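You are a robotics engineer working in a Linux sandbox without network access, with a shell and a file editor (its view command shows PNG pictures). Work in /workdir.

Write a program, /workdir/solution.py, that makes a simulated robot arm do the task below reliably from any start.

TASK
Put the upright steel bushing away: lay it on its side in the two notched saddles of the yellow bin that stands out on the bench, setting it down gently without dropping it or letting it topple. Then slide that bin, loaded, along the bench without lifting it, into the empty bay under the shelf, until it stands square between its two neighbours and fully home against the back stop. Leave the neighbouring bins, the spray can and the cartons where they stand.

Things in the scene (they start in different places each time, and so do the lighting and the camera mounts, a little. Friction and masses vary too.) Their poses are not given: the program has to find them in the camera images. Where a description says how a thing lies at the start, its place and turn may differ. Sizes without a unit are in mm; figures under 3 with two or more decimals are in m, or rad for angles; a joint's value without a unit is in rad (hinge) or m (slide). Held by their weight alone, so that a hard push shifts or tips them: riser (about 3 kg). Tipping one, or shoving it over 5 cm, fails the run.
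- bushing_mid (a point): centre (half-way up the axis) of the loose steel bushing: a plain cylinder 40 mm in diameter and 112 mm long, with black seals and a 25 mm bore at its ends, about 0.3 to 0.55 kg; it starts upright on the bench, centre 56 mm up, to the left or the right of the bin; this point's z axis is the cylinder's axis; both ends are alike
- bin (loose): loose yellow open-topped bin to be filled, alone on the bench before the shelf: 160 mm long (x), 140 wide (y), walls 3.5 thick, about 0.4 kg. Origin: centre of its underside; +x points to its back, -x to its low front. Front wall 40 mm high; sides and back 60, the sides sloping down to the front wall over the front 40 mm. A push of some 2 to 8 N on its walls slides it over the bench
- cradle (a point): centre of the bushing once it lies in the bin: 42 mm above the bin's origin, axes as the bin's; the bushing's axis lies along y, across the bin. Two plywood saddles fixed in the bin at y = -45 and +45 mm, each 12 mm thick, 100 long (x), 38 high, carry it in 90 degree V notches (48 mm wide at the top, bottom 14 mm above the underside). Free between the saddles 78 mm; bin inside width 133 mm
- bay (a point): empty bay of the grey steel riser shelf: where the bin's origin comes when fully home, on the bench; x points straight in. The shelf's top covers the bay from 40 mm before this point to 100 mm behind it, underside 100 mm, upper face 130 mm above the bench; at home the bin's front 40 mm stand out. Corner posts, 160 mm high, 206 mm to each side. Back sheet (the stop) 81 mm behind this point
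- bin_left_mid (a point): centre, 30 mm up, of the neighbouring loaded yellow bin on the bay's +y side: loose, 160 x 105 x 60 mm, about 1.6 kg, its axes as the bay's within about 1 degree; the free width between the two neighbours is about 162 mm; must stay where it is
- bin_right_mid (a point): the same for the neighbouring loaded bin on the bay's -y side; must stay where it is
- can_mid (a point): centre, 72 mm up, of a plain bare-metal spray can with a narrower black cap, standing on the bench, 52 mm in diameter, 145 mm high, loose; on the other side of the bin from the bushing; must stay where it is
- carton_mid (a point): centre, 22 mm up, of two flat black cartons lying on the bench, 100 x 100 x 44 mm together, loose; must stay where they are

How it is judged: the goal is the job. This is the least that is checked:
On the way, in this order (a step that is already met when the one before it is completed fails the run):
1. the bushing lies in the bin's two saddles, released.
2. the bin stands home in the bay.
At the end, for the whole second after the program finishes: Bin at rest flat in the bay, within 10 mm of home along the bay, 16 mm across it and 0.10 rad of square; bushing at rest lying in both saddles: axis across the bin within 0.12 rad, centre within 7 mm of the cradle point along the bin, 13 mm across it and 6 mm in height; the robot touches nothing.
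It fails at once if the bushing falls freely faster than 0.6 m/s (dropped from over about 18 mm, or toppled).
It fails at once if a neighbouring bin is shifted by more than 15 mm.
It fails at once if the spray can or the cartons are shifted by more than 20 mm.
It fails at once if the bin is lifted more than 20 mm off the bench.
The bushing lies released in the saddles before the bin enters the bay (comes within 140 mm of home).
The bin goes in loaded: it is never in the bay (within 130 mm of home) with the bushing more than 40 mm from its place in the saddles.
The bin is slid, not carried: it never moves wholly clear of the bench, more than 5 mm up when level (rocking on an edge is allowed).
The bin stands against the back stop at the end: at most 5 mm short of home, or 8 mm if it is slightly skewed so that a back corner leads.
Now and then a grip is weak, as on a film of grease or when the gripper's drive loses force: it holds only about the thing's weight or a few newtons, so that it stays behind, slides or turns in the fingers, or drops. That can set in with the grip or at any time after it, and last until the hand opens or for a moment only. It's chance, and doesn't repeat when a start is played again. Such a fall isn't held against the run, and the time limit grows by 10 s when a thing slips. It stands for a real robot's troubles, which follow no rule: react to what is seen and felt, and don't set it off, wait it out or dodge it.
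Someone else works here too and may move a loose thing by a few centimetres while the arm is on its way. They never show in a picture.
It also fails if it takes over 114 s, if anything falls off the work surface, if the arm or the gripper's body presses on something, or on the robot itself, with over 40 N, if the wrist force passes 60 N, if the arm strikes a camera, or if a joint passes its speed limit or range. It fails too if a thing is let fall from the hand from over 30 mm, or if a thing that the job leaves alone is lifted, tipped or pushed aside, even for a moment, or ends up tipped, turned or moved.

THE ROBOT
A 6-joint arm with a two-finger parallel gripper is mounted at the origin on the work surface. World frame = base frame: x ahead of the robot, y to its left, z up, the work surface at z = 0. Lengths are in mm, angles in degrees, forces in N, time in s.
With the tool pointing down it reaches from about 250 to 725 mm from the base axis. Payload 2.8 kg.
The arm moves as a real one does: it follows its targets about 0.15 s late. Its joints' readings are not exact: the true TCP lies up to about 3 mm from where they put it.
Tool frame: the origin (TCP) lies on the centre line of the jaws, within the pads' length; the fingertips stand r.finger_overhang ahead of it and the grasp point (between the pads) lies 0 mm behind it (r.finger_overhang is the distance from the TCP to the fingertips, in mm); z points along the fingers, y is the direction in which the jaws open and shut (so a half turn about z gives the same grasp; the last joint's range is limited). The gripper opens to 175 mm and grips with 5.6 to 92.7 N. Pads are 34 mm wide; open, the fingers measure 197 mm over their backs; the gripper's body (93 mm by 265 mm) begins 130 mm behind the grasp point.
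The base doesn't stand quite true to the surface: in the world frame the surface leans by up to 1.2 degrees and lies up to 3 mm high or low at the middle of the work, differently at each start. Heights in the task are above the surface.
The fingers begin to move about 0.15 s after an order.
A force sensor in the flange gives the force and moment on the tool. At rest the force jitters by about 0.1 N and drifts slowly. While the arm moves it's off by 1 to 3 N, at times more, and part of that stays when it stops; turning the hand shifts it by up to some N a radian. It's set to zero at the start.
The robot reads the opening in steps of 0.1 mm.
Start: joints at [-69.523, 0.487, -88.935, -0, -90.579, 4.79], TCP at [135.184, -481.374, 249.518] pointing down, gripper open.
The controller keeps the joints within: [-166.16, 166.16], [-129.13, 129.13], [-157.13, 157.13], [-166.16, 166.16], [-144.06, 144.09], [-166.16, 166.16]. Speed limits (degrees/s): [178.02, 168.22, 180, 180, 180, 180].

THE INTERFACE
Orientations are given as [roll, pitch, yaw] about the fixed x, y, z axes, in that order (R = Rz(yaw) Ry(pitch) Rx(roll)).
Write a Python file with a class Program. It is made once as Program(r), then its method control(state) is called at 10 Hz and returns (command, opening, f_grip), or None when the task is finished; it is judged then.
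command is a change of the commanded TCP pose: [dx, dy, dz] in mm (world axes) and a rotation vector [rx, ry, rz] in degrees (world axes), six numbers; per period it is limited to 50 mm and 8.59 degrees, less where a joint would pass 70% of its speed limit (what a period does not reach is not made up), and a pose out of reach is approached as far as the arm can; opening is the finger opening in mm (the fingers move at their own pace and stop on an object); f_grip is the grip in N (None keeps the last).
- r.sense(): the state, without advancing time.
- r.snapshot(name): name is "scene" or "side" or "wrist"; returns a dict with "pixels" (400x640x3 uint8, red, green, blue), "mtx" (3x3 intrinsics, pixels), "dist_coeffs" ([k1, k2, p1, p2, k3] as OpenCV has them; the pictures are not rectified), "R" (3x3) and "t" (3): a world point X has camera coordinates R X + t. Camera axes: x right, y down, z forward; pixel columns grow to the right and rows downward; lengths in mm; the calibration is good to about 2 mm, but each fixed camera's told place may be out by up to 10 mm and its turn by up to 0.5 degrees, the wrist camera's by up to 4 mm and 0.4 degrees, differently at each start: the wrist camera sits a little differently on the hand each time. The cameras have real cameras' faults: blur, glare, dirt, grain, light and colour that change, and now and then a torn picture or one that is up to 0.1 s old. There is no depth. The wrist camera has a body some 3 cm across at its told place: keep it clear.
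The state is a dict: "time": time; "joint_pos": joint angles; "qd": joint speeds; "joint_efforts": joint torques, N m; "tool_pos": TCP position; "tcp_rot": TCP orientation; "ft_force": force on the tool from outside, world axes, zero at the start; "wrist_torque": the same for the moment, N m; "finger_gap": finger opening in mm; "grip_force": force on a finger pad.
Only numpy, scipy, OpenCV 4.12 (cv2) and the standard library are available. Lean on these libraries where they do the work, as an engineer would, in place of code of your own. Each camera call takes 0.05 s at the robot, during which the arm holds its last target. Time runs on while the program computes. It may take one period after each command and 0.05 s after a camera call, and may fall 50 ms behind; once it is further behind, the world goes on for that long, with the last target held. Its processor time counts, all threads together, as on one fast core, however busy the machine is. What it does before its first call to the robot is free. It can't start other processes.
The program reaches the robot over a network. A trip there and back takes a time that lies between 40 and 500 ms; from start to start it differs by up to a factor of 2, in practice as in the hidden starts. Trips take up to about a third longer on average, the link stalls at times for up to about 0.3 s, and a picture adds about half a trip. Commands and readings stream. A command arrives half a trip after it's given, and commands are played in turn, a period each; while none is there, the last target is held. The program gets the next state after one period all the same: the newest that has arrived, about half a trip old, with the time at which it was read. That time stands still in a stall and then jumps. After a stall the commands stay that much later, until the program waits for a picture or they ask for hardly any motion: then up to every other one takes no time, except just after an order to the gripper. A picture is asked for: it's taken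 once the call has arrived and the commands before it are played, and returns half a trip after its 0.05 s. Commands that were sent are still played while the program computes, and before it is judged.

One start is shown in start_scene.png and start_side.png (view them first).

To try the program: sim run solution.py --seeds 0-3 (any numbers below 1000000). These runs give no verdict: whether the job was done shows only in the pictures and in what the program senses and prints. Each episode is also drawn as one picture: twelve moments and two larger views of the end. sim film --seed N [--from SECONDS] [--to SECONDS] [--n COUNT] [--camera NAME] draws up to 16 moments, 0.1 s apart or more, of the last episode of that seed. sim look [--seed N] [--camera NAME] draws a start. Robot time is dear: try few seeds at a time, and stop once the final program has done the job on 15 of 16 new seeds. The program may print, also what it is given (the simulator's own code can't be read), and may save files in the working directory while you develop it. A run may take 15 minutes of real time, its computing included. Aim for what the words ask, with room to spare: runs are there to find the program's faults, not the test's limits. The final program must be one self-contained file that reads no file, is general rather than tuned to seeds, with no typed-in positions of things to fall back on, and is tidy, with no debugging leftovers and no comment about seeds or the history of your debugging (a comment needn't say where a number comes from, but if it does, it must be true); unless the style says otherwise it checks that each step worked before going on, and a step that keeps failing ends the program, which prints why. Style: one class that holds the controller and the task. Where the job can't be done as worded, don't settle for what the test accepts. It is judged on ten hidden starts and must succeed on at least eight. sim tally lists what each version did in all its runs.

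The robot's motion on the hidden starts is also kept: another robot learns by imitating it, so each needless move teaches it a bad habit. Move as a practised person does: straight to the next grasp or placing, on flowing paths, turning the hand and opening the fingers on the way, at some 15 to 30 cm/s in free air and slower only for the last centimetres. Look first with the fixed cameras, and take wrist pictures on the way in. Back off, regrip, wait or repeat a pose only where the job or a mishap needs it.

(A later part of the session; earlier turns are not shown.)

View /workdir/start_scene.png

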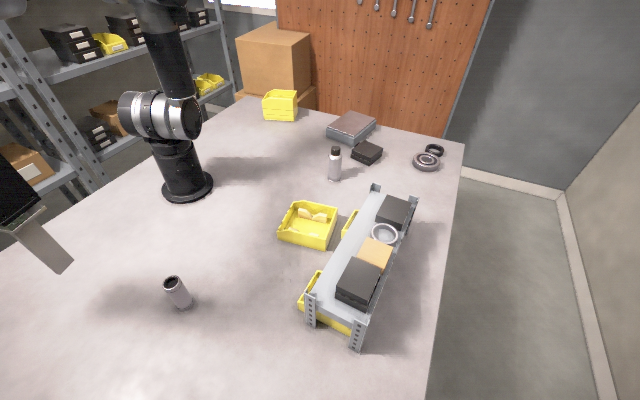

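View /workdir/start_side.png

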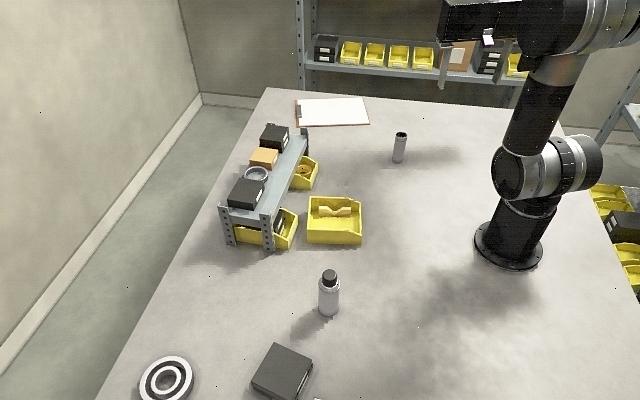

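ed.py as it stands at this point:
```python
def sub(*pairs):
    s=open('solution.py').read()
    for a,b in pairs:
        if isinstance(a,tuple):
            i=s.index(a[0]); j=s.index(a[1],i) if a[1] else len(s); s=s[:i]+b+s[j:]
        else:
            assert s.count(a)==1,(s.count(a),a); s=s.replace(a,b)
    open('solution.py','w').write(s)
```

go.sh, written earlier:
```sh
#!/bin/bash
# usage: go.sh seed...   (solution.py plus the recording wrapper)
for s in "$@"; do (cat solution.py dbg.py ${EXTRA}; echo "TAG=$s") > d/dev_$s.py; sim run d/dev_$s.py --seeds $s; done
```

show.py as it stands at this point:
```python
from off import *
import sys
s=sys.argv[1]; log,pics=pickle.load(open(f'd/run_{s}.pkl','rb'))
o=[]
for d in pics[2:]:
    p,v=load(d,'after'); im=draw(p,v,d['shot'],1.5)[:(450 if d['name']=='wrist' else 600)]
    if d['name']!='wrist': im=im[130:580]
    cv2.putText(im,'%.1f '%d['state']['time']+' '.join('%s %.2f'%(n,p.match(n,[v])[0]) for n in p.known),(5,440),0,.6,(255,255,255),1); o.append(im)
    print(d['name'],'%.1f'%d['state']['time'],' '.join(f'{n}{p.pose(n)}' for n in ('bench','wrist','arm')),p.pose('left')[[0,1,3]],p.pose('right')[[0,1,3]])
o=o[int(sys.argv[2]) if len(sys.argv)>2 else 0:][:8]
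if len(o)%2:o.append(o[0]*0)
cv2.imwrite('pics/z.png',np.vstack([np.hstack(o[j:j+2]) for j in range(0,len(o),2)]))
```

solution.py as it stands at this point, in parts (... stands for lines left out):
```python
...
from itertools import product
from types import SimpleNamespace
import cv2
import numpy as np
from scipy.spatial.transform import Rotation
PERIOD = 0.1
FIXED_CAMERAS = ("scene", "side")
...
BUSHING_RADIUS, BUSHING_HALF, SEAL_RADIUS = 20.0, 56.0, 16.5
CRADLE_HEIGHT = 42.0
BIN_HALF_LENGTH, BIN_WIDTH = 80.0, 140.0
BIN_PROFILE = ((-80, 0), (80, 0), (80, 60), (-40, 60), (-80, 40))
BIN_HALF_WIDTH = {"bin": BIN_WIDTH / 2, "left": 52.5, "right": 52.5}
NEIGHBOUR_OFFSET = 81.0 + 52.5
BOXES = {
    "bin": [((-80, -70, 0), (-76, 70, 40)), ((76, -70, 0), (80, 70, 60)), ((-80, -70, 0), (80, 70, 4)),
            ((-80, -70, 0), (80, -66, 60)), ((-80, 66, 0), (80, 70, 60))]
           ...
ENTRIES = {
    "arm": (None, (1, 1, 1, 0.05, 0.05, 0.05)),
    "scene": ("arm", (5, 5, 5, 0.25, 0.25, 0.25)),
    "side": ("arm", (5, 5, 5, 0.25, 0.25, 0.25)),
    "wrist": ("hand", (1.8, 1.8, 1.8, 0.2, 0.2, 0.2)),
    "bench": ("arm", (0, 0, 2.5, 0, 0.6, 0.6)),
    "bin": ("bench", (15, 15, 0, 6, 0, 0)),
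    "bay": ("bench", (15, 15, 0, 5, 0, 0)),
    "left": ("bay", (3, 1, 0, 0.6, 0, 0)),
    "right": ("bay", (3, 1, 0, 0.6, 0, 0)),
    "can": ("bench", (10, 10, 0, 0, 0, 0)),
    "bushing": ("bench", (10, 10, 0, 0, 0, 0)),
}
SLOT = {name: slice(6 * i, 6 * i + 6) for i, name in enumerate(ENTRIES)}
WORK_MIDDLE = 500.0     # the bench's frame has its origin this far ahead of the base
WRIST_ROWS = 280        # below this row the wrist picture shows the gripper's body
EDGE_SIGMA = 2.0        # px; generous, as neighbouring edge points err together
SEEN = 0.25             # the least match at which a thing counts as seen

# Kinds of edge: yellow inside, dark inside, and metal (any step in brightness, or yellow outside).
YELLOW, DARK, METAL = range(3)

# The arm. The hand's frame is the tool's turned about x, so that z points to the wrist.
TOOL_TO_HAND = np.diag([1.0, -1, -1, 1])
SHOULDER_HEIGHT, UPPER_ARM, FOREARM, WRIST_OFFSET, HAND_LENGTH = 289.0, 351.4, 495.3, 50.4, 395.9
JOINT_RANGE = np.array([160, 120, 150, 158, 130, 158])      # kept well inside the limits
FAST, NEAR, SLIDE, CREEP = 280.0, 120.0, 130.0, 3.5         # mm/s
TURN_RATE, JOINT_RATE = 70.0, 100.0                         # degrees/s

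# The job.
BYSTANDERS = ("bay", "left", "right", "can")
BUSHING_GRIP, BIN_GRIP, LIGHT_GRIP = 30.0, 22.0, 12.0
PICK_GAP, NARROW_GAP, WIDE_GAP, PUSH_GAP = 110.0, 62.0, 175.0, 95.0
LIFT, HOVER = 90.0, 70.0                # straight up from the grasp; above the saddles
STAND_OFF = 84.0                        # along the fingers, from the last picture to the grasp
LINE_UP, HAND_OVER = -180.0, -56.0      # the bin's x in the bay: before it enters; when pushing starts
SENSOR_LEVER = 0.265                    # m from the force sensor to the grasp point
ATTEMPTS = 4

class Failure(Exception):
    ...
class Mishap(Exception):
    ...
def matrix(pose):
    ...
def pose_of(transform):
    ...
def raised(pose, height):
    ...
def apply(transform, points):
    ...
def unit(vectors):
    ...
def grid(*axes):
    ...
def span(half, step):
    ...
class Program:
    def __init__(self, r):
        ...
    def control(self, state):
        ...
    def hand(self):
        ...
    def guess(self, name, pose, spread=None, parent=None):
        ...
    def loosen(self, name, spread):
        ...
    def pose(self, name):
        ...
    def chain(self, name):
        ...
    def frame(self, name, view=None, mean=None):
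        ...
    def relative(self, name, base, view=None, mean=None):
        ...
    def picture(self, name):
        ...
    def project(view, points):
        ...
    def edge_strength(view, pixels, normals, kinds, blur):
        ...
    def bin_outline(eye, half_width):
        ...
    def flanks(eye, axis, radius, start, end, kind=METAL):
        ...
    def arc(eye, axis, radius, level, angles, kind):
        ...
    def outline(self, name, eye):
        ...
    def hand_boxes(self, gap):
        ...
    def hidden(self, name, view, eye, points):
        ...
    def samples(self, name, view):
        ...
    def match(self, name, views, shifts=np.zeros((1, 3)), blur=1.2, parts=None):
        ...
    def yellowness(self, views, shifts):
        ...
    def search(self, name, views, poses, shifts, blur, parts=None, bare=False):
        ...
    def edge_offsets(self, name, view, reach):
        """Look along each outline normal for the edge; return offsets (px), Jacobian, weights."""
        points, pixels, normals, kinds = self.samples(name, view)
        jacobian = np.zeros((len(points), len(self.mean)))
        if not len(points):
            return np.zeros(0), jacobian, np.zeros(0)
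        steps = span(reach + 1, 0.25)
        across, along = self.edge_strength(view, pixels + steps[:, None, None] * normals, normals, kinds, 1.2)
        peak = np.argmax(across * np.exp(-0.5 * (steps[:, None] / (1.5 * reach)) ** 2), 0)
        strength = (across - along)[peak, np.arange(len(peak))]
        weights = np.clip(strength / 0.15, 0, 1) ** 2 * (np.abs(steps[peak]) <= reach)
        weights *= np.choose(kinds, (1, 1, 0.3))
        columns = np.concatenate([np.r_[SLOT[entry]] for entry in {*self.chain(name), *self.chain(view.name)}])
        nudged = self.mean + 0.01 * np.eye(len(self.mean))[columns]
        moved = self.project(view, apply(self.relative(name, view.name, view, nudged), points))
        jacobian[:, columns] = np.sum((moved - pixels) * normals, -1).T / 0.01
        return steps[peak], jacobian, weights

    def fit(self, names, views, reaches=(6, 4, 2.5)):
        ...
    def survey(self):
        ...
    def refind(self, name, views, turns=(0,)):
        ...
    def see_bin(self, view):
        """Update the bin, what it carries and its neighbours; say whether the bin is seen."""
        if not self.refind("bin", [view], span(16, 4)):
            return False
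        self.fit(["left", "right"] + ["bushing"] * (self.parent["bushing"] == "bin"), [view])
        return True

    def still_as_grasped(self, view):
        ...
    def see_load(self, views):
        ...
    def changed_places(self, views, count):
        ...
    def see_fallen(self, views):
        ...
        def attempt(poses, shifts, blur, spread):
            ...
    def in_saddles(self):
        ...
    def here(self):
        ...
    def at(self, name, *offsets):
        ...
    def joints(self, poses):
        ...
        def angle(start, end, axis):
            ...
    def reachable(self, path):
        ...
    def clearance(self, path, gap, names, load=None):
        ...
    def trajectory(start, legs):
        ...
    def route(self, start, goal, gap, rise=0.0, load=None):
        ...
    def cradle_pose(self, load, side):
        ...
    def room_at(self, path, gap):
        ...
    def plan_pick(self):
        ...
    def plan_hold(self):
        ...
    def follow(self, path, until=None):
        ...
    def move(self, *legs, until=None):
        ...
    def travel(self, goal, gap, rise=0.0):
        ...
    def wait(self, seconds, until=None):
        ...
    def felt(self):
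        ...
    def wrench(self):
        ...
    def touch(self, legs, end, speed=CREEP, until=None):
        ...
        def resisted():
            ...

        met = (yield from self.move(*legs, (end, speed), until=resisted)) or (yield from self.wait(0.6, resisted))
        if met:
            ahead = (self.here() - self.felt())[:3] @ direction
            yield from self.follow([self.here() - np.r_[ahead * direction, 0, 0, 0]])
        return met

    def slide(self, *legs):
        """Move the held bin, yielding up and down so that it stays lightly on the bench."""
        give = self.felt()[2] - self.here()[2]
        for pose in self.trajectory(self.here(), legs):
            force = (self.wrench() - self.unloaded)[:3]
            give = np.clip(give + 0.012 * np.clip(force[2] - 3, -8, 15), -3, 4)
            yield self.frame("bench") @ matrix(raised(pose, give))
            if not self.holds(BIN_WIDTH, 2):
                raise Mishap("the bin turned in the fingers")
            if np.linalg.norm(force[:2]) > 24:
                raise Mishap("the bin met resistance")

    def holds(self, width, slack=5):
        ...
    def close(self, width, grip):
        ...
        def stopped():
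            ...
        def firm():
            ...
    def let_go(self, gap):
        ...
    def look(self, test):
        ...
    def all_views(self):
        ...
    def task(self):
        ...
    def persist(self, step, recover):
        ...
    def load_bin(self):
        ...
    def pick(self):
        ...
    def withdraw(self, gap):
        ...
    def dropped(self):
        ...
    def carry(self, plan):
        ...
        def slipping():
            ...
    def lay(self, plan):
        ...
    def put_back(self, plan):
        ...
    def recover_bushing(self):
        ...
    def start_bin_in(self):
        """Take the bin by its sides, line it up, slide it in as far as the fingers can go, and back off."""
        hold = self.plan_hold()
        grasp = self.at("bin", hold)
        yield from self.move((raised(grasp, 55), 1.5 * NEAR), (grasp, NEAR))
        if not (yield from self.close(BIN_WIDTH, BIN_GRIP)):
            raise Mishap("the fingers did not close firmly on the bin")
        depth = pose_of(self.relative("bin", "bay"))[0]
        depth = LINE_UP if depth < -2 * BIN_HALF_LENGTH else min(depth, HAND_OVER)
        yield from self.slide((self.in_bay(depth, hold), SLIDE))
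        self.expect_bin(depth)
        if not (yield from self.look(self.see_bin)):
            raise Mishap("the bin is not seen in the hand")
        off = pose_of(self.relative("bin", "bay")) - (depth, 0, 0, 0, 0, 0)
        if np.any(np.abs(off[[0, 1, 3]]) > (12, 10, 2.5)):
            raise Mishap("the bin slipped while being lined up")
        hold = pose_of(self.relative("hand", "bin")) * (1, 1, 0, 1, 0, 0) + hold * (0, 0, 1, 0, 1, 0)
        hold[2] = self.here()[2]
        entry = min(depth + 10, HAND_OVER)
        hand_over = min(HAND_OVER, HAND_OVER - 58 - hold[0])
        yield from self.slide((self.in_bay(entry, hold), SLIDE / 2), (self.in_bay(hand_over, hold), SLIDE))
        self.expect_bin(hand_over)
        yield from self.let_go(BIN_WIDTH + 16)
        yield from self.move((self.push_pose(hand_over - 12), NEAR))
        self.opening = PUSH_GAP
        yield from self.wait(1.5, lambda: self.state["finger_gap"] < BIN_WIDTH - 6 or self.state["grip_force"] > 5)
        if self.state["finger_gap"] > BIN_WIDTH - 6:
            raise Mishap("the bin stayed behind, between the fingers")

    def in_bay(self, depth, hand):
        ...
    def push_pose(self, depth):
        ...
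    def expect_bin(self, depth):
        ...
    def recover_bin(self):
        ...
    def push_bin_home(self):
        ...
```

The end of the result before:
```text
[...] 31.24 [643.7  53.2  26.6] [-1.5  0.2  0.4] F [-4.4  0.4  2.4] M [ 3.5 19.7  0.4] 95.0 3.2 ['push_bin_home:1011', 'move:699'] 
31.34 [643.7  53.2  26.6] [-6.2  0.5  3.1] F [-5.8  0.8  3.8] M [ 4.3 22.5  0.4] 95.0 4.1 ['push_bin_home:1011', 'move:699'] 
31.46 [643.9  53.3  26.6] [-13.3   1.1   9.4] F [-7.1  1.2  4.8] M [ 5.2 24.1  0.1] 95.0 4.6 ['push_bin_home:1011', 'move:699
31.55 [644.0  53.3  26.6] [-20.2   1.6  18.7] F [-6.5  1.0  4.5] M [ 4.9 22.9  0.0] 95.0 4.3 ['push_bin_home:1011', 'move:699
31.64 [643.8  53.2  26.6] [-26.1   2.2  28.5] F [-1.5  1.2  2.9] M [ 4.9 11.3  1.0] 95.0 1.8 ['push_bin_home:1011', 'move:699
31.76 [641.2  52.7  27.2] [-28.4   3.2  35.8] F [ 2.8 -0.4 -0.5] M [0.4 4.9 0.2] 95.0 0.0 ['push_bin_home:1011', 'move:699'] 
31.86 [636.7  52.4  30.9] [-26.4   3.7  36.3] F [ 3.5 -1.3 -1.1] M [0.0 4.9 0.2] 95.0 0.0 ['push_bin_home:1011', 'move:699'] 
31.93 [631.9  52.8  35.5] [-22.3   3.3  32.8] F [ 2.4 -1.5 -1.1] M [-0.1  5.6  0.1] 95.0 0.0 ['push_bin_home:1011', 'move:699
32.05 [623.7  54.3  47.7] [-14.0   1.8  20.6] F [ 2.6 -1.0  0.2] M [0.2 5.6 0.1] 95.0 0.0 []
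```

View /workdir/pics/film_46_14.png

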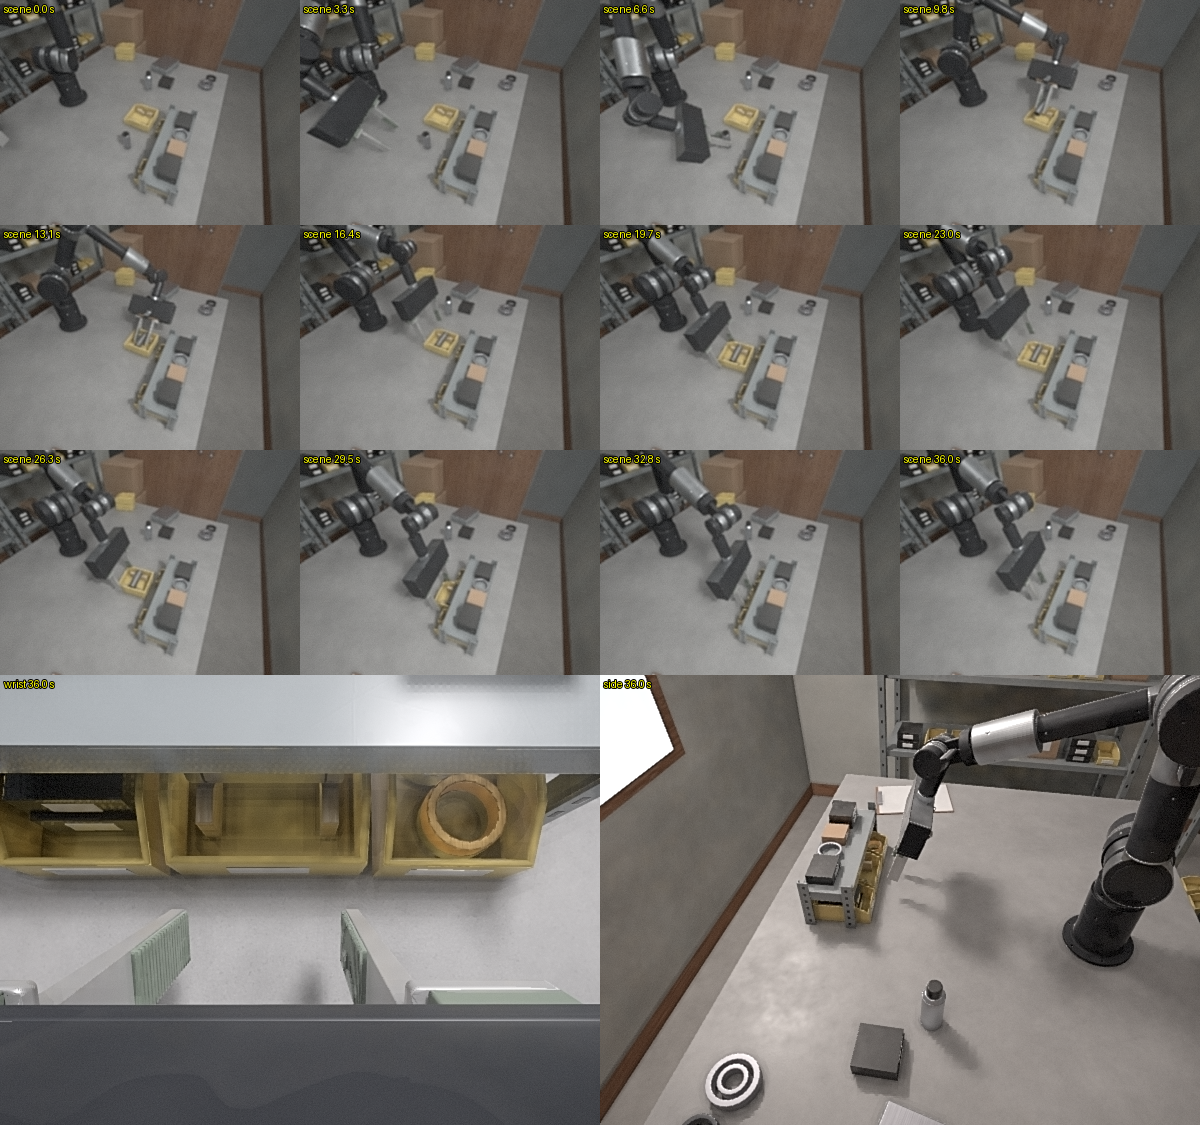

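```bash
cd /workdir; python3 - <<'E'
from ed import sub
sub(
("BUSHING_GRIP, BIN_GRIP, LIGHT_GRIP = 30.0, 22.0, 12.0\n","""BUSHING_GRIP, LIGHT_GRIP = 26.0, 8.0
BIN_GRIP, BIN_PRESS = 13.0, 4.0         # too light a grip to hold the bin up level; downward force
"""),
("        give = self.felt()[2] - self.here()[2]\n","        give = 0.0\n"),
("give + 0.012 * np.clip(force[2] - 3, -8, 15), -3, 4)","give + 0.022 * np.clip(force[2] - BIN_PRESS, -12, 12), -5, 4)"),
("np.linalg.norm(force[:2]) > 24","np.linalg.norm(force[:2]) > 20"),
)
E
cat > fz.py <<'E'
import pickle,sys,numpy as np
for s in sys.argv[1:]:
    log,pics=pickle.load(open(f'd/run_{s}.pkl','rb'))
    idx=[i for i,l in enumerate(log) if 'slide' in ' '.join(l['w'])]
    f0=log[idx[0]-3]['st']['ft_force']
    F=np.array([l['st']['ft_force']-f0 for l in log[idx[0]+4:idx[-1]+5]])
    print(s,'Fz',' '.join('%d'%round(v) for v in F[::2,2]),'| Fxy',' '.join('%d'%round(v) for v in np.linalg.norm(F[::2,:2],axis=1)))
E
python3 fz.py 2 5 6 9 11; ./go.sh 4 6 20 21 22 23 | grep -v "^1 run\|drawn"; python3 fz.py 4 6 20 21 22 23
```

```text
2 Fz 5 9 9 9 5 12 9 6 6 6 4 0 -5 | Fxy 3 6 6 4 2 5 6 4 3 4 4 1 1
5 Fz 5 9 9 9 10 10 8 11 7 8 7 5 5 8 | Fxy 3 4 3 3 3 3 4 4 4 3 4 3 3 3
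6 Fz 1 9 11 11 9 9 9 10 6 6 11 8 3 3 0 3 -4 | Fxy 1 5 4 4 5 4 5 4 3 4 5 4 3 3 2 1 1
9 Fz 9 9 9 9 13 8 6 6 4 3 0 | Fxy 4 5 3 3 6 4 5 4 3 3 1
11 Fz 3 9 9 10 7 14 6 5 4 4 3 1 | Fxy 3 5 5 4 1 6 5 3 5 4 2 1
seed 4: ran (27.16 s, 1.13 s of it while the program computed)
  peaks (forces smoothed over 0.04 s; joint_speed as a share of its limit): {'wrist_N': 21.31, 'joint_speed': 0.47}
  printed:
      look 4.3 True bin 0.00 bushing 0.79 bin [-231.1  -26.     1.1] bu bench [  12.2 -320.5   56.     0.   -90. ]
      look 9.2 True bin 0.86 bushing 0.94 bin [-228.5  -26.8    1. ] bu hand [ -0.9  -0.    3.1   0.  -44.8]
      touch True 2.8 past brink t=11.6
      look 15.5 True bin 0.86 bushing 0.77 bin [-228.4  -27.6    1.4] bu bin [ 0.  -0.4 42.  90.   0. ]
      look 18.5 True bin 0.89 bushing 0.77 bin [-180.8   -3.8   -0.2] bu bin [ 0.  -0.6 42.  90.   0. ]
      touch True 3.4 past brink t=24.8
    Done: the loaded bin stands home in its bay.
seed 6: ran (29.72 s, 1.12 s of it while the program computed)
  peaks (forces smoothed over 0.04 s; joint_speed as a share of its limit): {'wrist_N': 17.33, 'joint_speed': 0.4}
  printed:
      look 5.3 True bin 0.00 bushing 0.68 bin [-224.4  190.7   10.2] bu bench [-75.9 287.4  56.    0.  -90. ]
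      look 10.2 True bin 0.72 bushing 0.67 bin [-221.2  190.8    9.6] bu hand [  0.4  -0.    4.4  -0.  -45.3]
      touch True 4.2 past brink t=13.1
      look 16.9 True bin 0.80 bushing 0.51 bin [-220.   189.1    9.5] bu bin [ 0.   1.7 42.  90.   0. ]
      look 21.0 True bin 0.79 bushing 0.52 bin [-181.     0.3    0.3] bu bin [ 0.1  2.  42.  90.   0. ]
      touch True 3.9 past brink t=27.3
    Done: the loaded bin stands home in its bay.
seed 20: ran (29.12 s, 1.11 s of it while the program computed)
  peaks (forces smoothed over 0.04 s; joint_speed as a share of its limit): {'wrist_N': 16.6, 'joint_speed': 0.52}; upsets: ['bushing was moved 26 mm at 3.1 s']
  printed:
      look 4.3 True bin 0.23 bushing 0.83 bin [-210.8 -117.9    8.6] bu bench [ -20.5 -221.7   56.     0.   -90. ]
      look 9.7 True bin 0.82 bushing 0.91 bin [-209.9 -118.9    8.6] bu hand [ -0.2  -0.    3.5  -0.  -44.5]
      touch True 2.9 past brink t=12.2
      look 16.3 True bin 0.93 bushing 0.73 bin [-208.8 -118.5    8.7] bu bin [ 0.   1.3 42.  90.   0. ]
      look 20.1 True bin 0.93 bushing 0.82 bin [-179.9   -1.9   -0.4] bu bin [ 0.   1.3 41.9 90.   0. ]
      touch True 4.2 past brink t=26.7
    Done: the loaded bin stands home in its bay.
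seed 21: ran (28.36 s, 1.01 s of it while the program computed)
  peaks (forces smoothed over 0.04 s; joint_speed as a share of its limit): {'wrist_N': 18.42, 'joint_speed': 0.37}
  printed:
      look 3.8 True bin 0.15 bushing 0.87 bin [-207.1   -5.4   11.3] bu bench [ -22.8 -270.4   56.     0.   -90. ]
      look 9.7 True bin 0.84 bushing 0.98 bin [-204.8   -8.    11.1] bu hand [  0.6   0.1   4.9   0.  -45.2]
      touch True 7.0 past brink t=13.4
      look 17.3 True bin 0.88 bushing 0.62 bin [-201.1   -6.8   10.6] bu bin [-0.1  3.4 42.  90.   0. ]
      look 20.2 True bin 0.86 bushing 0.74 bin [-180.2   -0.2    0.6] bu bin [-0.1  3.7 41.9 89.9  0. ]
      touch True 1.7 past brink t=26.0
    Done: the loaded bin stands home in its bay.
seed 22: ran (27.43 s, 1.12 s of it while the program computed)
  peaks (forces smoothed over 0.04 s; joint_speed as a share of its limit): {'wrist_N': 13.26, 'joint_speed': 0.51}
  printed:
      look 3.8 True bin 0.67 bushing 0.58 bin [-195.   118.6    6.9] bu bench [  11.9 -229.6   56.     0.   -90. ]
      look 9.1 True bin 0.85 bushing 0.83 bin [-193.5  118.6    6.9] bu hand [  0.1  -0.    3.9  -0.  -45.3]
      touch True 1.6 past brink t=11.2
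      look 14.9 True bin 0.91 bushing 0.81 bin [-194.3  119.4    6.9] bu bin [-0.1 -2.1 42.  90.  -0. ]
      look 18.1 True bin 0.90 bushing 0.85 bin [-179.6    0.8    0.2] bu bin [-0.2 -2.1 41.9 90.  -0. ]
      touch True 6.2 past brink t=25.1
    Done: the loaded bin stands home in its bay.
seed 23: ran (30.57 s, 1.17 s of it while the program computed)
  peaks (forces smoothed over 0.04 s; joint_speed as a share of its limit): {'wrist_N': 22.06, 'joint_speed': 0.37}; upsets: ['bushing was moved 27 mm at 4.3 s']
  printed:
      look 5.5 True bin 0.00 bushing 0.79 bin [-216.4  -82.9    1.6] bu bench [ 85.5 325.1  56.    0.  -90. ]
    5.5 s: the bushing has been moved to where this grasp has no room; trying again
      look 6.0 True bin 0.00 bushing 0.81 bin [-216.4  -82.9    1.6] bu bench [ 85.7 326.1  56.    0.  -90. ]
      look 7.7 True bin 0.00 bushing 0.77 bin [-216.4  -82.9    1.6] bu bench [ 85.6 327.   56.    0.  -90. ]
      look 12.6 True bin 0.70 bushing 0.91 bin [-217.5  -82.     1.2] bu hand [ -1.5   0.    4.    0.  -45.3]
      touch True -1.1 past brink t=14.3
      look 18.2 True bin 0.73 bushing 0.90 bin [-215.7  -83.     1.2] bu bin [-0.   0.2 42.  90.  -0. ]
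      look 21.5 True bin 0.72 bushing 0.88 bin [-180.1   -4.1   -0.1] bu bin [-0.1  0.1 41.9 90.   0. ]
      touch True 4.7 past brink t=28.2
    Done: the loaded bin stands home in its bay.
4 Fz 21 16 17 12 10 6 -3 -2 -1 -2 -1 -4 | Fxy 7 6 5 5 5 4 3 1 2 1 1 0
6 Fz 12 16 16 14 9 7 7 1 -6 -6 -5 -2 -3 -3 -3 -1 1 | Fxy 3 6 5 5 4 4 4 1 0 0 2 2 2 1 1 1 1
20 Fz 6 6 5 15 17 16 6 7 8 5 5 5 5 2 -3 | Fxy 2 5 3 5 5 4 1 1 4 4 4 4 3 2 0
21 Fz 10 14 10 10 11 7 4 2 -1 -3 -5 | Fxy 2 4 1 1 4 4 3 2 3 1 0
22 Fz 2 -1 0 0 -1 -1 1 2 4 15 4 6 5 6 | Fxy 4 2 2 3 1 2 3 3 4 3 5 4 3 3
23 Fz 18 17 15 12 10 -7 -7 -7 -6 -5 -3 -2 -2 | Fxy 7 8 6 6 4 1 1 2 2 2 2 2 1
```

```bash
cd /workdir; python3 - <<'E'
from ed import sub
sub(
("BIN_GRIP, BIN_PRESS = 13.0, 4.0         # too light a grip to hold the bin up level; downward force\n","BIN_GRIP, BIN_PRESS = 16.0, (7.0, 16.0)     # the press keeps the held bin down on the bench\n"),
("        give = 0.0\n",""),
("def slide(self, *legs):","def slide(self, *legs, give=0.0):"),
("so that it stays lightly on the bench","so that it stays pressed to the bench"),
("give + 0.022 * np.clip(force[2] - BIN_PRESS, -12, 12), -5, 4)","give + 0.018 * (force[2] - np.clip(force[2], *BIN_PRESS)), -5, 4)"),
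("self.slide((self.in_bay(depth, hold), SLIDE))","self.slide((self.in_bay(depth, hold), SLIDE), give=self.felt()[2] - self.here()[2])"),
)
E
./go.sh 4 6 21 23 22 | grep -v "^1 run\|drawn"; python3 fz.py 4 6 21 23 22; python3 show.py 21
```

View /workdir/pics/z.png

```text
seed 4: ran (26.75 s, 1.07 s of it while the program computed)
  peaks (forces smoothed over 0.04 s; joint_speed as a share of its limit): {'wrist_N': 18.56, 'joint_speed': 0.47}
  printed:
      look 4.0 True bin 0.00 bushing 0.79 bin [-231.1  -26.     1.1] bu bench [  12.  -320.4   56.     0.   -90. ]
      look 8.9 True bin 0.87 bushing 0.95 bin [-228.5  -26.9    1. ] bu hand [ -0.8  -0.    3.1   0.  -44.7]
      touch True 2.6 past brink t=11.3
      look 15.2 True bin 0.85 bushing 0.76 bin [-228.4  -27.8    1.3] bu bin [ 0.  -0.6 42.  90.   0. ]
      look 18.2 True bin 0.88 bushing 0.76 bin [-180.6   -3.4   -0.3] bu bin [ 0.  -0.9 42.  90.   0. ]
      touch True 3.2 past brink t=24.4
    Done: the loaded bin stands home in its bay.
seed 6: ran (29.82 s, 1.06 s of it while the program computed)
  peaks (forces smoothed over 0.04 s; joint_speed as a share of its limit): {'wrist_N': 17.54, 'joint_speed': 0.4}
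  printed:
      look 5.2 True bin 0.00 bushing 0.69 bin [-224.4  190.7   10.2] bu bench [-75.9 287.4  56.    0.  -90. ]
      look 10.1 True bin 0.72 bushing 0.62 bin [-221.2  190.2    9.7] bu hand [  0.4  -0.    4.5  -0.  -45.2]
      touch True 4.3 past brink t=13.1
      look 16.9 True bin 0.79 bushing 0.51 bin [-219.9  188.9    9.4] bu bin [ 0.   1.6 42.  90.   0. ]
      look 21.1 True bin 0.79 bushing 0.55 bin [-180.3    2.5    0.5] bu bin [ 0.1  1.7 42.  90.   0. ]
      touch True 3.8 past brink t=27.5
    Done: the loaded bin stands home in its bay.
seed 21: ran (28.78 s, 1.11 s of it while the program computed)
  peaks (forces smoothed over 0.04 s; joint_speed as a share of its limit): {'wrist_N': 12.56, 'joint_speed': 0.37}
  printed:
      look 3.9 True bin 0.15 bushing 0.87 bin [-207.1   -5.4   11.3] bu bench [ -22.8 -270.4   56.     0.   -90. ]
      look 9.8 True bin 0.83 bushing 0.98 bin [-204.8   -8.    11.1] bu hand [  0.5   0.1   4.9   0.  -45.1]
      touch True 7.4 past brink t=13.7
      look 17.7 True bin 0.89 bushing 0.66 bin [-200.4   -6.9   11.1] bu bin [-0.1  3.4 42.  90.   0. ]
      look 20.6 True bin 0.85 bushing 0.77 bin [-180.5   -2.3    0.4] bu bin [-0.1  3.8 41.9 90.   0. ]
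      touch True 1.8 past brink t=26.4
    Done: the loaded bin stands home in its bay.
seed 23: ran (30.59 s, 1.22 s of it while the program computed)
  peaks (forces smoothed over 0.04 s; joint_speed as a share of its limit): {'wrist_N': 17.99, 'joint_speed': 0.37}; upsets: ['bushing was moved 27 mm at 4.3 s']
  printed:
      look 5.5 True bin 0.00 bushing 0.80 bin [-216.4  -82.9    1.6] bu bench [ 85.5 325.2  56.    0.  -90. ]
    5.5 s: the bushing has been moved to where this grasp has no room; trying again
      look 6.0 True bin 0.00 bushing 0.82 bin [-216.4  -82.9    1.6] bu bench [ 85.8 326.2  56.    0.  -90. ]
      look 7.7 True bin 0.00 bushing 0.77 bin [-216.4  -82.9    1.6] bu bench [ 85.6 327.   56.    0.  -90. ]
      look 12.6 True bin 0.70 bushing 0.95 bin [-217.5  -81.9    1.2] bu hand [ -0.4   0.    4.3   0.  -45.1]
      touch True -0.4 past brink t=14.3
      look 18.2 True bin 0.77 bushing 0.92 bin [-215.2  -82.9    1.2] bu bin [-0.1  0.7 42.  90.  -0. ]
      look 21.5 True bin 0.70 bushing 0.89 bin [-179.4   -3.9   -0.1] bu bin [-0.2  0.7 41.9 90.   0. ]
      touch True 4.9 past brink t=28.2
    Done: the loaded bin stands home in its bay.
seed 22: ran (27.03 s, 1.02 s of it while the program computed)
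  peaks (forces smoothed over 0.04 s; joint_speed as a share of its limit): {'wrist_N': 15.78, 'joint_speed': 0.51}
  printed:
      look 3.7 True bin 0.67 bushing 0.59 bin [-195.   118.6    6.9] bu bench [  11.9 -229.6   56.     0.   -90. ]
      look 8.8 True bin 0.86 bushing 0.84 bin [-193.4  118.6    6.9] bu hand [  0.3  -0.    3.9  -0.  -45.2]
      touch True 1.3 past brink t=10.8
      look 14.5 True bin 0.91 bushing 0.81 bin [-194.4  119.3    7. ] bu bin [-0.1 -2.2 42.  90.  -0. ]
      look 17.7 True bin 0.90 bushing 0.88 bin [-180.6    2.     0.2] bu bin [-0.1 -2.1 41.9 90.   0. ]
      touch True 6.1 past brink t=24.7
    Done: the loaded bin stands home in its bay.
4 Fz 18 12 15 16 16 12 9 10 10 6 8 9 | Fxy 7 6 5 6 6 5 6 5 5 4 3 4
6 Fz 6 11 12 12 13 14 14 13 15 15 15 11 10 9 7 9 9 | Fxy 2 5 4 4 5 5 5 6 5 6 6 4 4 4 3 3 3
21 Fz 7 8 9 9 11 8 6 3 1 0 -5 | Fxy 2 3 1 0 4 4 4 2 2 1 1
23 Fz 14 14 13 14 15 16 17 9 8 8 7 5 2 | Fxy 6 7 5 5 5 6 8 5 6 5 5 3 1
22 Fz 9 10 10 11 12 12 14 11 11 12 11 19 6 10 | Fxy 5 5 4 4 4 5 6 5 5 4 4 6 3 4
wrist 3.9 bench[500.    0.   -0.2   0.    0.    0. ] wrist[-0.  -0.2 -0.3  0.  -0.   0. ] arm[-0.  -0.  -0.2 -0.   0.   0. ] [  0.1 133.6   0. ] [  -0.1 -133.6   -0. ]
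wrist 9.8 bench[500.    0.    0.4   0.    0.2  -0.1] wrist[ 0.8 -0.8  0.1  0.1  0.   0.1] arm[ 0.8 -0.3  0.  -0.   0.   0. ] [  0.2 133.5   0.1] [   0.1 -133.5   -0. ]
wrist 17.7 bench[500.    0.    0.1   0.    0.4  -0.1] wrist[ 0.9 -0.6  1.5  0.  -0.1  0.1] arm[ 0.5 -0.7  0.2 -0.   0.  -0. ] [  0.3 133.7  -0. ] [  -0.1 -133.7    0.1]
wrist 20.6 bench[500.    0.    0.1   0.    0.4  -0.2] wrist[ 0.9 -0.7  1.5  0.  -0.1  0.1] arm[-0.2 -1.1  0.3 -0.   0.  -0. ] [  0.1 133.5  -0. ] [   0.1 -133.5    0. ]
```

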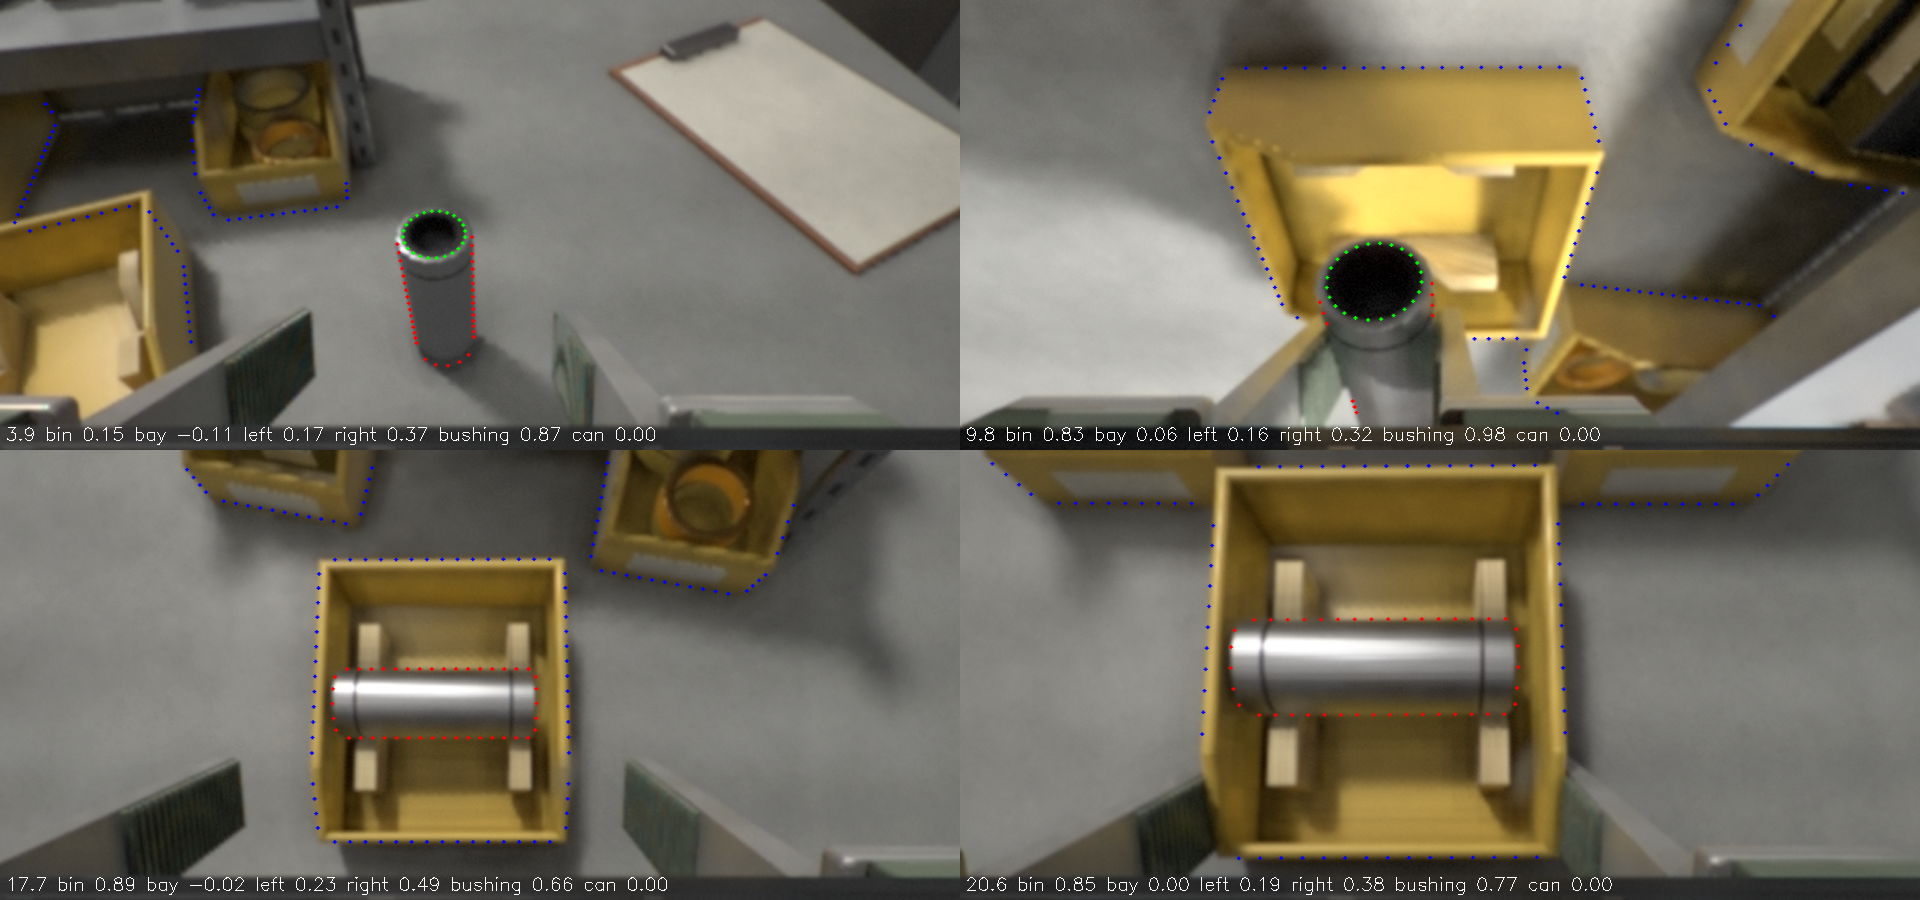

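```bash
cd /workdir; cat > rep.py <<'E'
import pickle,sys,numpy as np
src=open('solution.py').read()
np.set_printoptions(precision=1,suppress=True,linewidth=220,floatmode='fixed')
class R:
    finger_overhang=11
    def __init__(s,pics): s.p=list(pics); s.st=pics[0]['state']
    def sense(s): return s.st
    def snapshot(s,n): d=s.p.pop(0); s.st=d['state']; return d['shot']
def run(subs,first=False):
    t=src
    for a,b in subs: assert a in t,a; t=t.replace(a,b)
    G={}; exec(t,G); out=[]
    for s in (0,4,6,9,10,11,13,14,20,21,22,23,1):
        log,pics=pickle.load(open(f'd/run_{s}.pkl','rb'))
        i2=[i for i,d in enumerate(pics) if d['before']['parent'].get('bushing')=='hand'][0]
        i3=[i for i,d in enumerate(pics) if d['before']['parent'].get('bushing')=='bin'][0]
        p=G['Program'](R([pics[i] for i in (0,1,2,i2,i3,i3+1)])); p.survey()
        v=p.picture('wrist'); p.refind('bushing',[v])
        if first: p.fit(['bin','left','right'],[v],(12,8,4,2.5))
        g=pics[i2]['before']['mean'][G['SLOT']['bushing']]
        p.guess('bushing',g,(2,.3,2,.3,1.5,0),'hand')
        v=p.picture('wrist'); p.see_bin(v); p.still_as_grasped(v)
        L=[l for l in log if pics[i2]['state']['time']<l['st']['time']<pics[i3]['state']['time'] and l['st']['finger_gap']<40]
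        st=max(L,key=lambda l:l['st']['ft_force'][2])['st']; p.state=st; p.command=p.hand()
        e=p.relative('bushing','bin')[:3,3]-(0,0,42); b0=p.frame('bin')
        p.guess('bushing',(0,0,42,90,0,0),(.5,4,.5,.5,.5,0),'bin'); p.loosen('bin',(3,1,0,1,0,0))
        v=p.picture('wrist'); p.see_bin(v)
        e[:2]-=(np.linalg.inv(b0)@p.frame('bushing'))[:2,3]
        v=p.picture('wrist'); d=pics[i3+1]
        p.guess('bin',G['pose_of'](np.linalg.inv(p.frame('bench'))@p.frame('bay')@G['matrix']((-180,0,0,0,0,0)))*(1,1,0,1,0,0),(4,4,0,2,0,0)); p.see_bin(v)
        L=[l for l in log if l['st']['time']>d['state']['time'] and 90<l['st']['finger_gap']<100 and l['st']['grip_force']>2.9 and 'touch' in ' '.join(l['w'][-3:])+' touch']
        L=[l for l in L if l['st']['tool_pos'][0]>max(k['st']['tool_pos'][0] for k in L)-10]
        p.state=L[0]['st']; dep=(p.felt()-p.push_pose(0))[:3]@p.relative('bay','bench')[:3,0]
        out.append(np.r_[e,dep])
    o=np.array(out); print(subs,first,'\n mean',o.mean(0),'sd',o.std(0).round(2),'\n',o.T)
if __name__=='__main__':
    A=('weights *= np.choose(kinds, (1, 1, 0.3))','weights *= np.choose(kinds, (1, 1, 0.3)) * (1 if view.name == "wrist" else 0.25)')
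    B=('== "bin"), [view])','== "bin"), [view], (10, 6, 4, 2.5))')
    C=('EDGE_SIGMA = 2.0','EDGE_SIGMA = 1.3')
    A2=(A[0],A[1].replace('0.25','0.1'))
    run([]); run([A,B]); run([A,B],True); run([A2,B,C]); run([A2,B,C],True)
E
OMP_NUM_THREADS=1 python3 rep.py
```

```text
[] False 
 mean [-0.1 -1.0 -0.2  2.4] sd [0.8 2.1 2.5 1.0] 
 [[-0.5  0.1 -0.1  0.1 -0.7  0.3  0.2  0.8 -0.6 -2.4  0.4  0.6  0.5]
 [-2.7  3.3 -2.0 -1.9 -3.8  0.9  1.4 -1.6 -3.0 -2.8 -0.0 -2.3  1.2]
 [ 1.9 -0.1 -1.6 -4.7 -1.1  4.2  0.4 -1.3 -0.3 -5.1  1.2  2.6  0.9]
 [ 2.7  1.4  1.8  2.7  2.5  3.2  1.6  3.2  2.2  0.0  4.2  3.1  2.3]]
[('weights *= np.choose(kinds, (1, 1, 0.3))', 'weights *= np.choose(kinds, (1, 1, 0.3)) * (1 if view.name == "wrist" else 0.25)'), ('== "bin"), [view])', '== "bin"), [view], (10, 6, 4, 2.5))')] False 
 mean [ 0.0 -0.5 -0.1  2.7] sd [0.6 2.0 2.5 0.7] 
 [[-0.3 -0.0  0.4 -0.2 -0.9  0.4  0.5  0.7 -0.4 -1.4  0.4  0.6  0.6]
 [-2.6  3.3 -2.0 -1.8  1.5  1.3  1.4 -1.4 -3.1 -2.5  0.0 -2.3  1.5]
 [ 1.9  0.3 -1.7 -4.7 -0.2  4.3  0.4 -1.1 -0.3 -5.1  1.4  2.5  0.8]
 [ 2.8  1.4  2.5  2.4  2.7  3.4  1.9  3.6  2.3  1.9  4.2  3.3  2.4]]
[('weights *= np.choose(kinds, (1, 1, 0.3))', 'weights *= np.choose(kinds, (1, 1, 0.3)) * (1 if view.name == "wrist" else 0.25)'), ('== "bin"), [view])', '== "bin"), [view], (10, 6, 4, 2.5))')] True 
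 mean [ 0.4 -0.8 -0.5  2.9] sd [0.7 2.2 2.7 0.9] 
 [[-0.4 -0.0  0.4  1.3 -0.9  0.4  0.5  1.2  0.8 -0.4  1.2  0.8  0.6]
 [-2.6  3.3 -2.0 -2.7  1.5  1.2  1.4 -1.8 -3.5 -3.5 -0.4 -2.4  1.5]
 [ 1.6  0.3 -1.7 -5.5 -0.2  4.3  0.4 -1.6 -1.6 -5.5  0.6  1.9  0.8]
 [ 2.7  1.4  2.5  3.6  2.7  3.4  1.9  3.7  3.6  2.2  4.8  3.5  2.4]]
[('weights *= np.choose(kinds, (1, 1, 0.3))', 'weights *= np.choose(kinds, (1, 1, 0.3)) * (1 if view.name == "wrist" else 0.1)'), ('== "bin"), [view])', '== "bin"), [view], (10, 6, 4, 2.5))'), ('EDGE_SIGMA = 2.0', 'EDGE_SIGMA = 1.3')] False 
 mean [-0.1 -0.2 -0.1  2.5] sd [0.7 2.1 2.3 0.8] 
 [[-0.5 -0.0  0.5 -0.6 -1.0  0.2  0.6  0.6 -0.5 -1.4  0.4  0.8  0.3]
 [-2.0  3.9 -1.9 -1.5  2.5  0.4  1.5 -0.9 -3.0 -2.0  0.6 -2.2  1.7]
 [ 1.8 -0.2 -1.5 -3.7 -0.1  4.0  0.1 -0.8 -0.3 -4.7  1.2  2.7  0.5]
 [ 1.6  1.3  2.5  2.1  2.4  3.4  1.9  3.7  2.4  1.5  3.9  3.5  2.1]]
[('weights *= np.choose(kinds, (1, 1, 0.3))', 'weights *= np.choose(kinds, (1, 1, 0.3)) * (1 if view.name == "wrist" else 0.1)'), ('== "bin"), [view])', '== "bin"), [view], (10, 6, 4, 2.5))'), ('EDGE_SIGMA = 2.0', 'EDGE_SIGMA = 1.3')] True 
 mean [ 0.4 -0.5 -0.5  2.8] sd [0.7 2.3 2.5 1.0] 
 [[-0.7 -0.0  0.5  1.2 -1.0  0.2  0.6  1.2  0.7 -0.2  1.2  1.2  0.3]
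 [-1.6  3.9 -1.9 -2.8  2.5  0.3  1.5 -1.6 -3.6 -3.4  0.1 -2.1  1.7]
 [ 1.4 -0.2 -1.5 -5.1 -0.1  4.0  0.1 -1.3 -1.5 -5.5  0.3  2.0  0.5]
 [ 1.4  1.3  2.5  3.5  2.4  3.5  1.9  3.9  3.6  2.1  4.6  3.9  2.1]]
```

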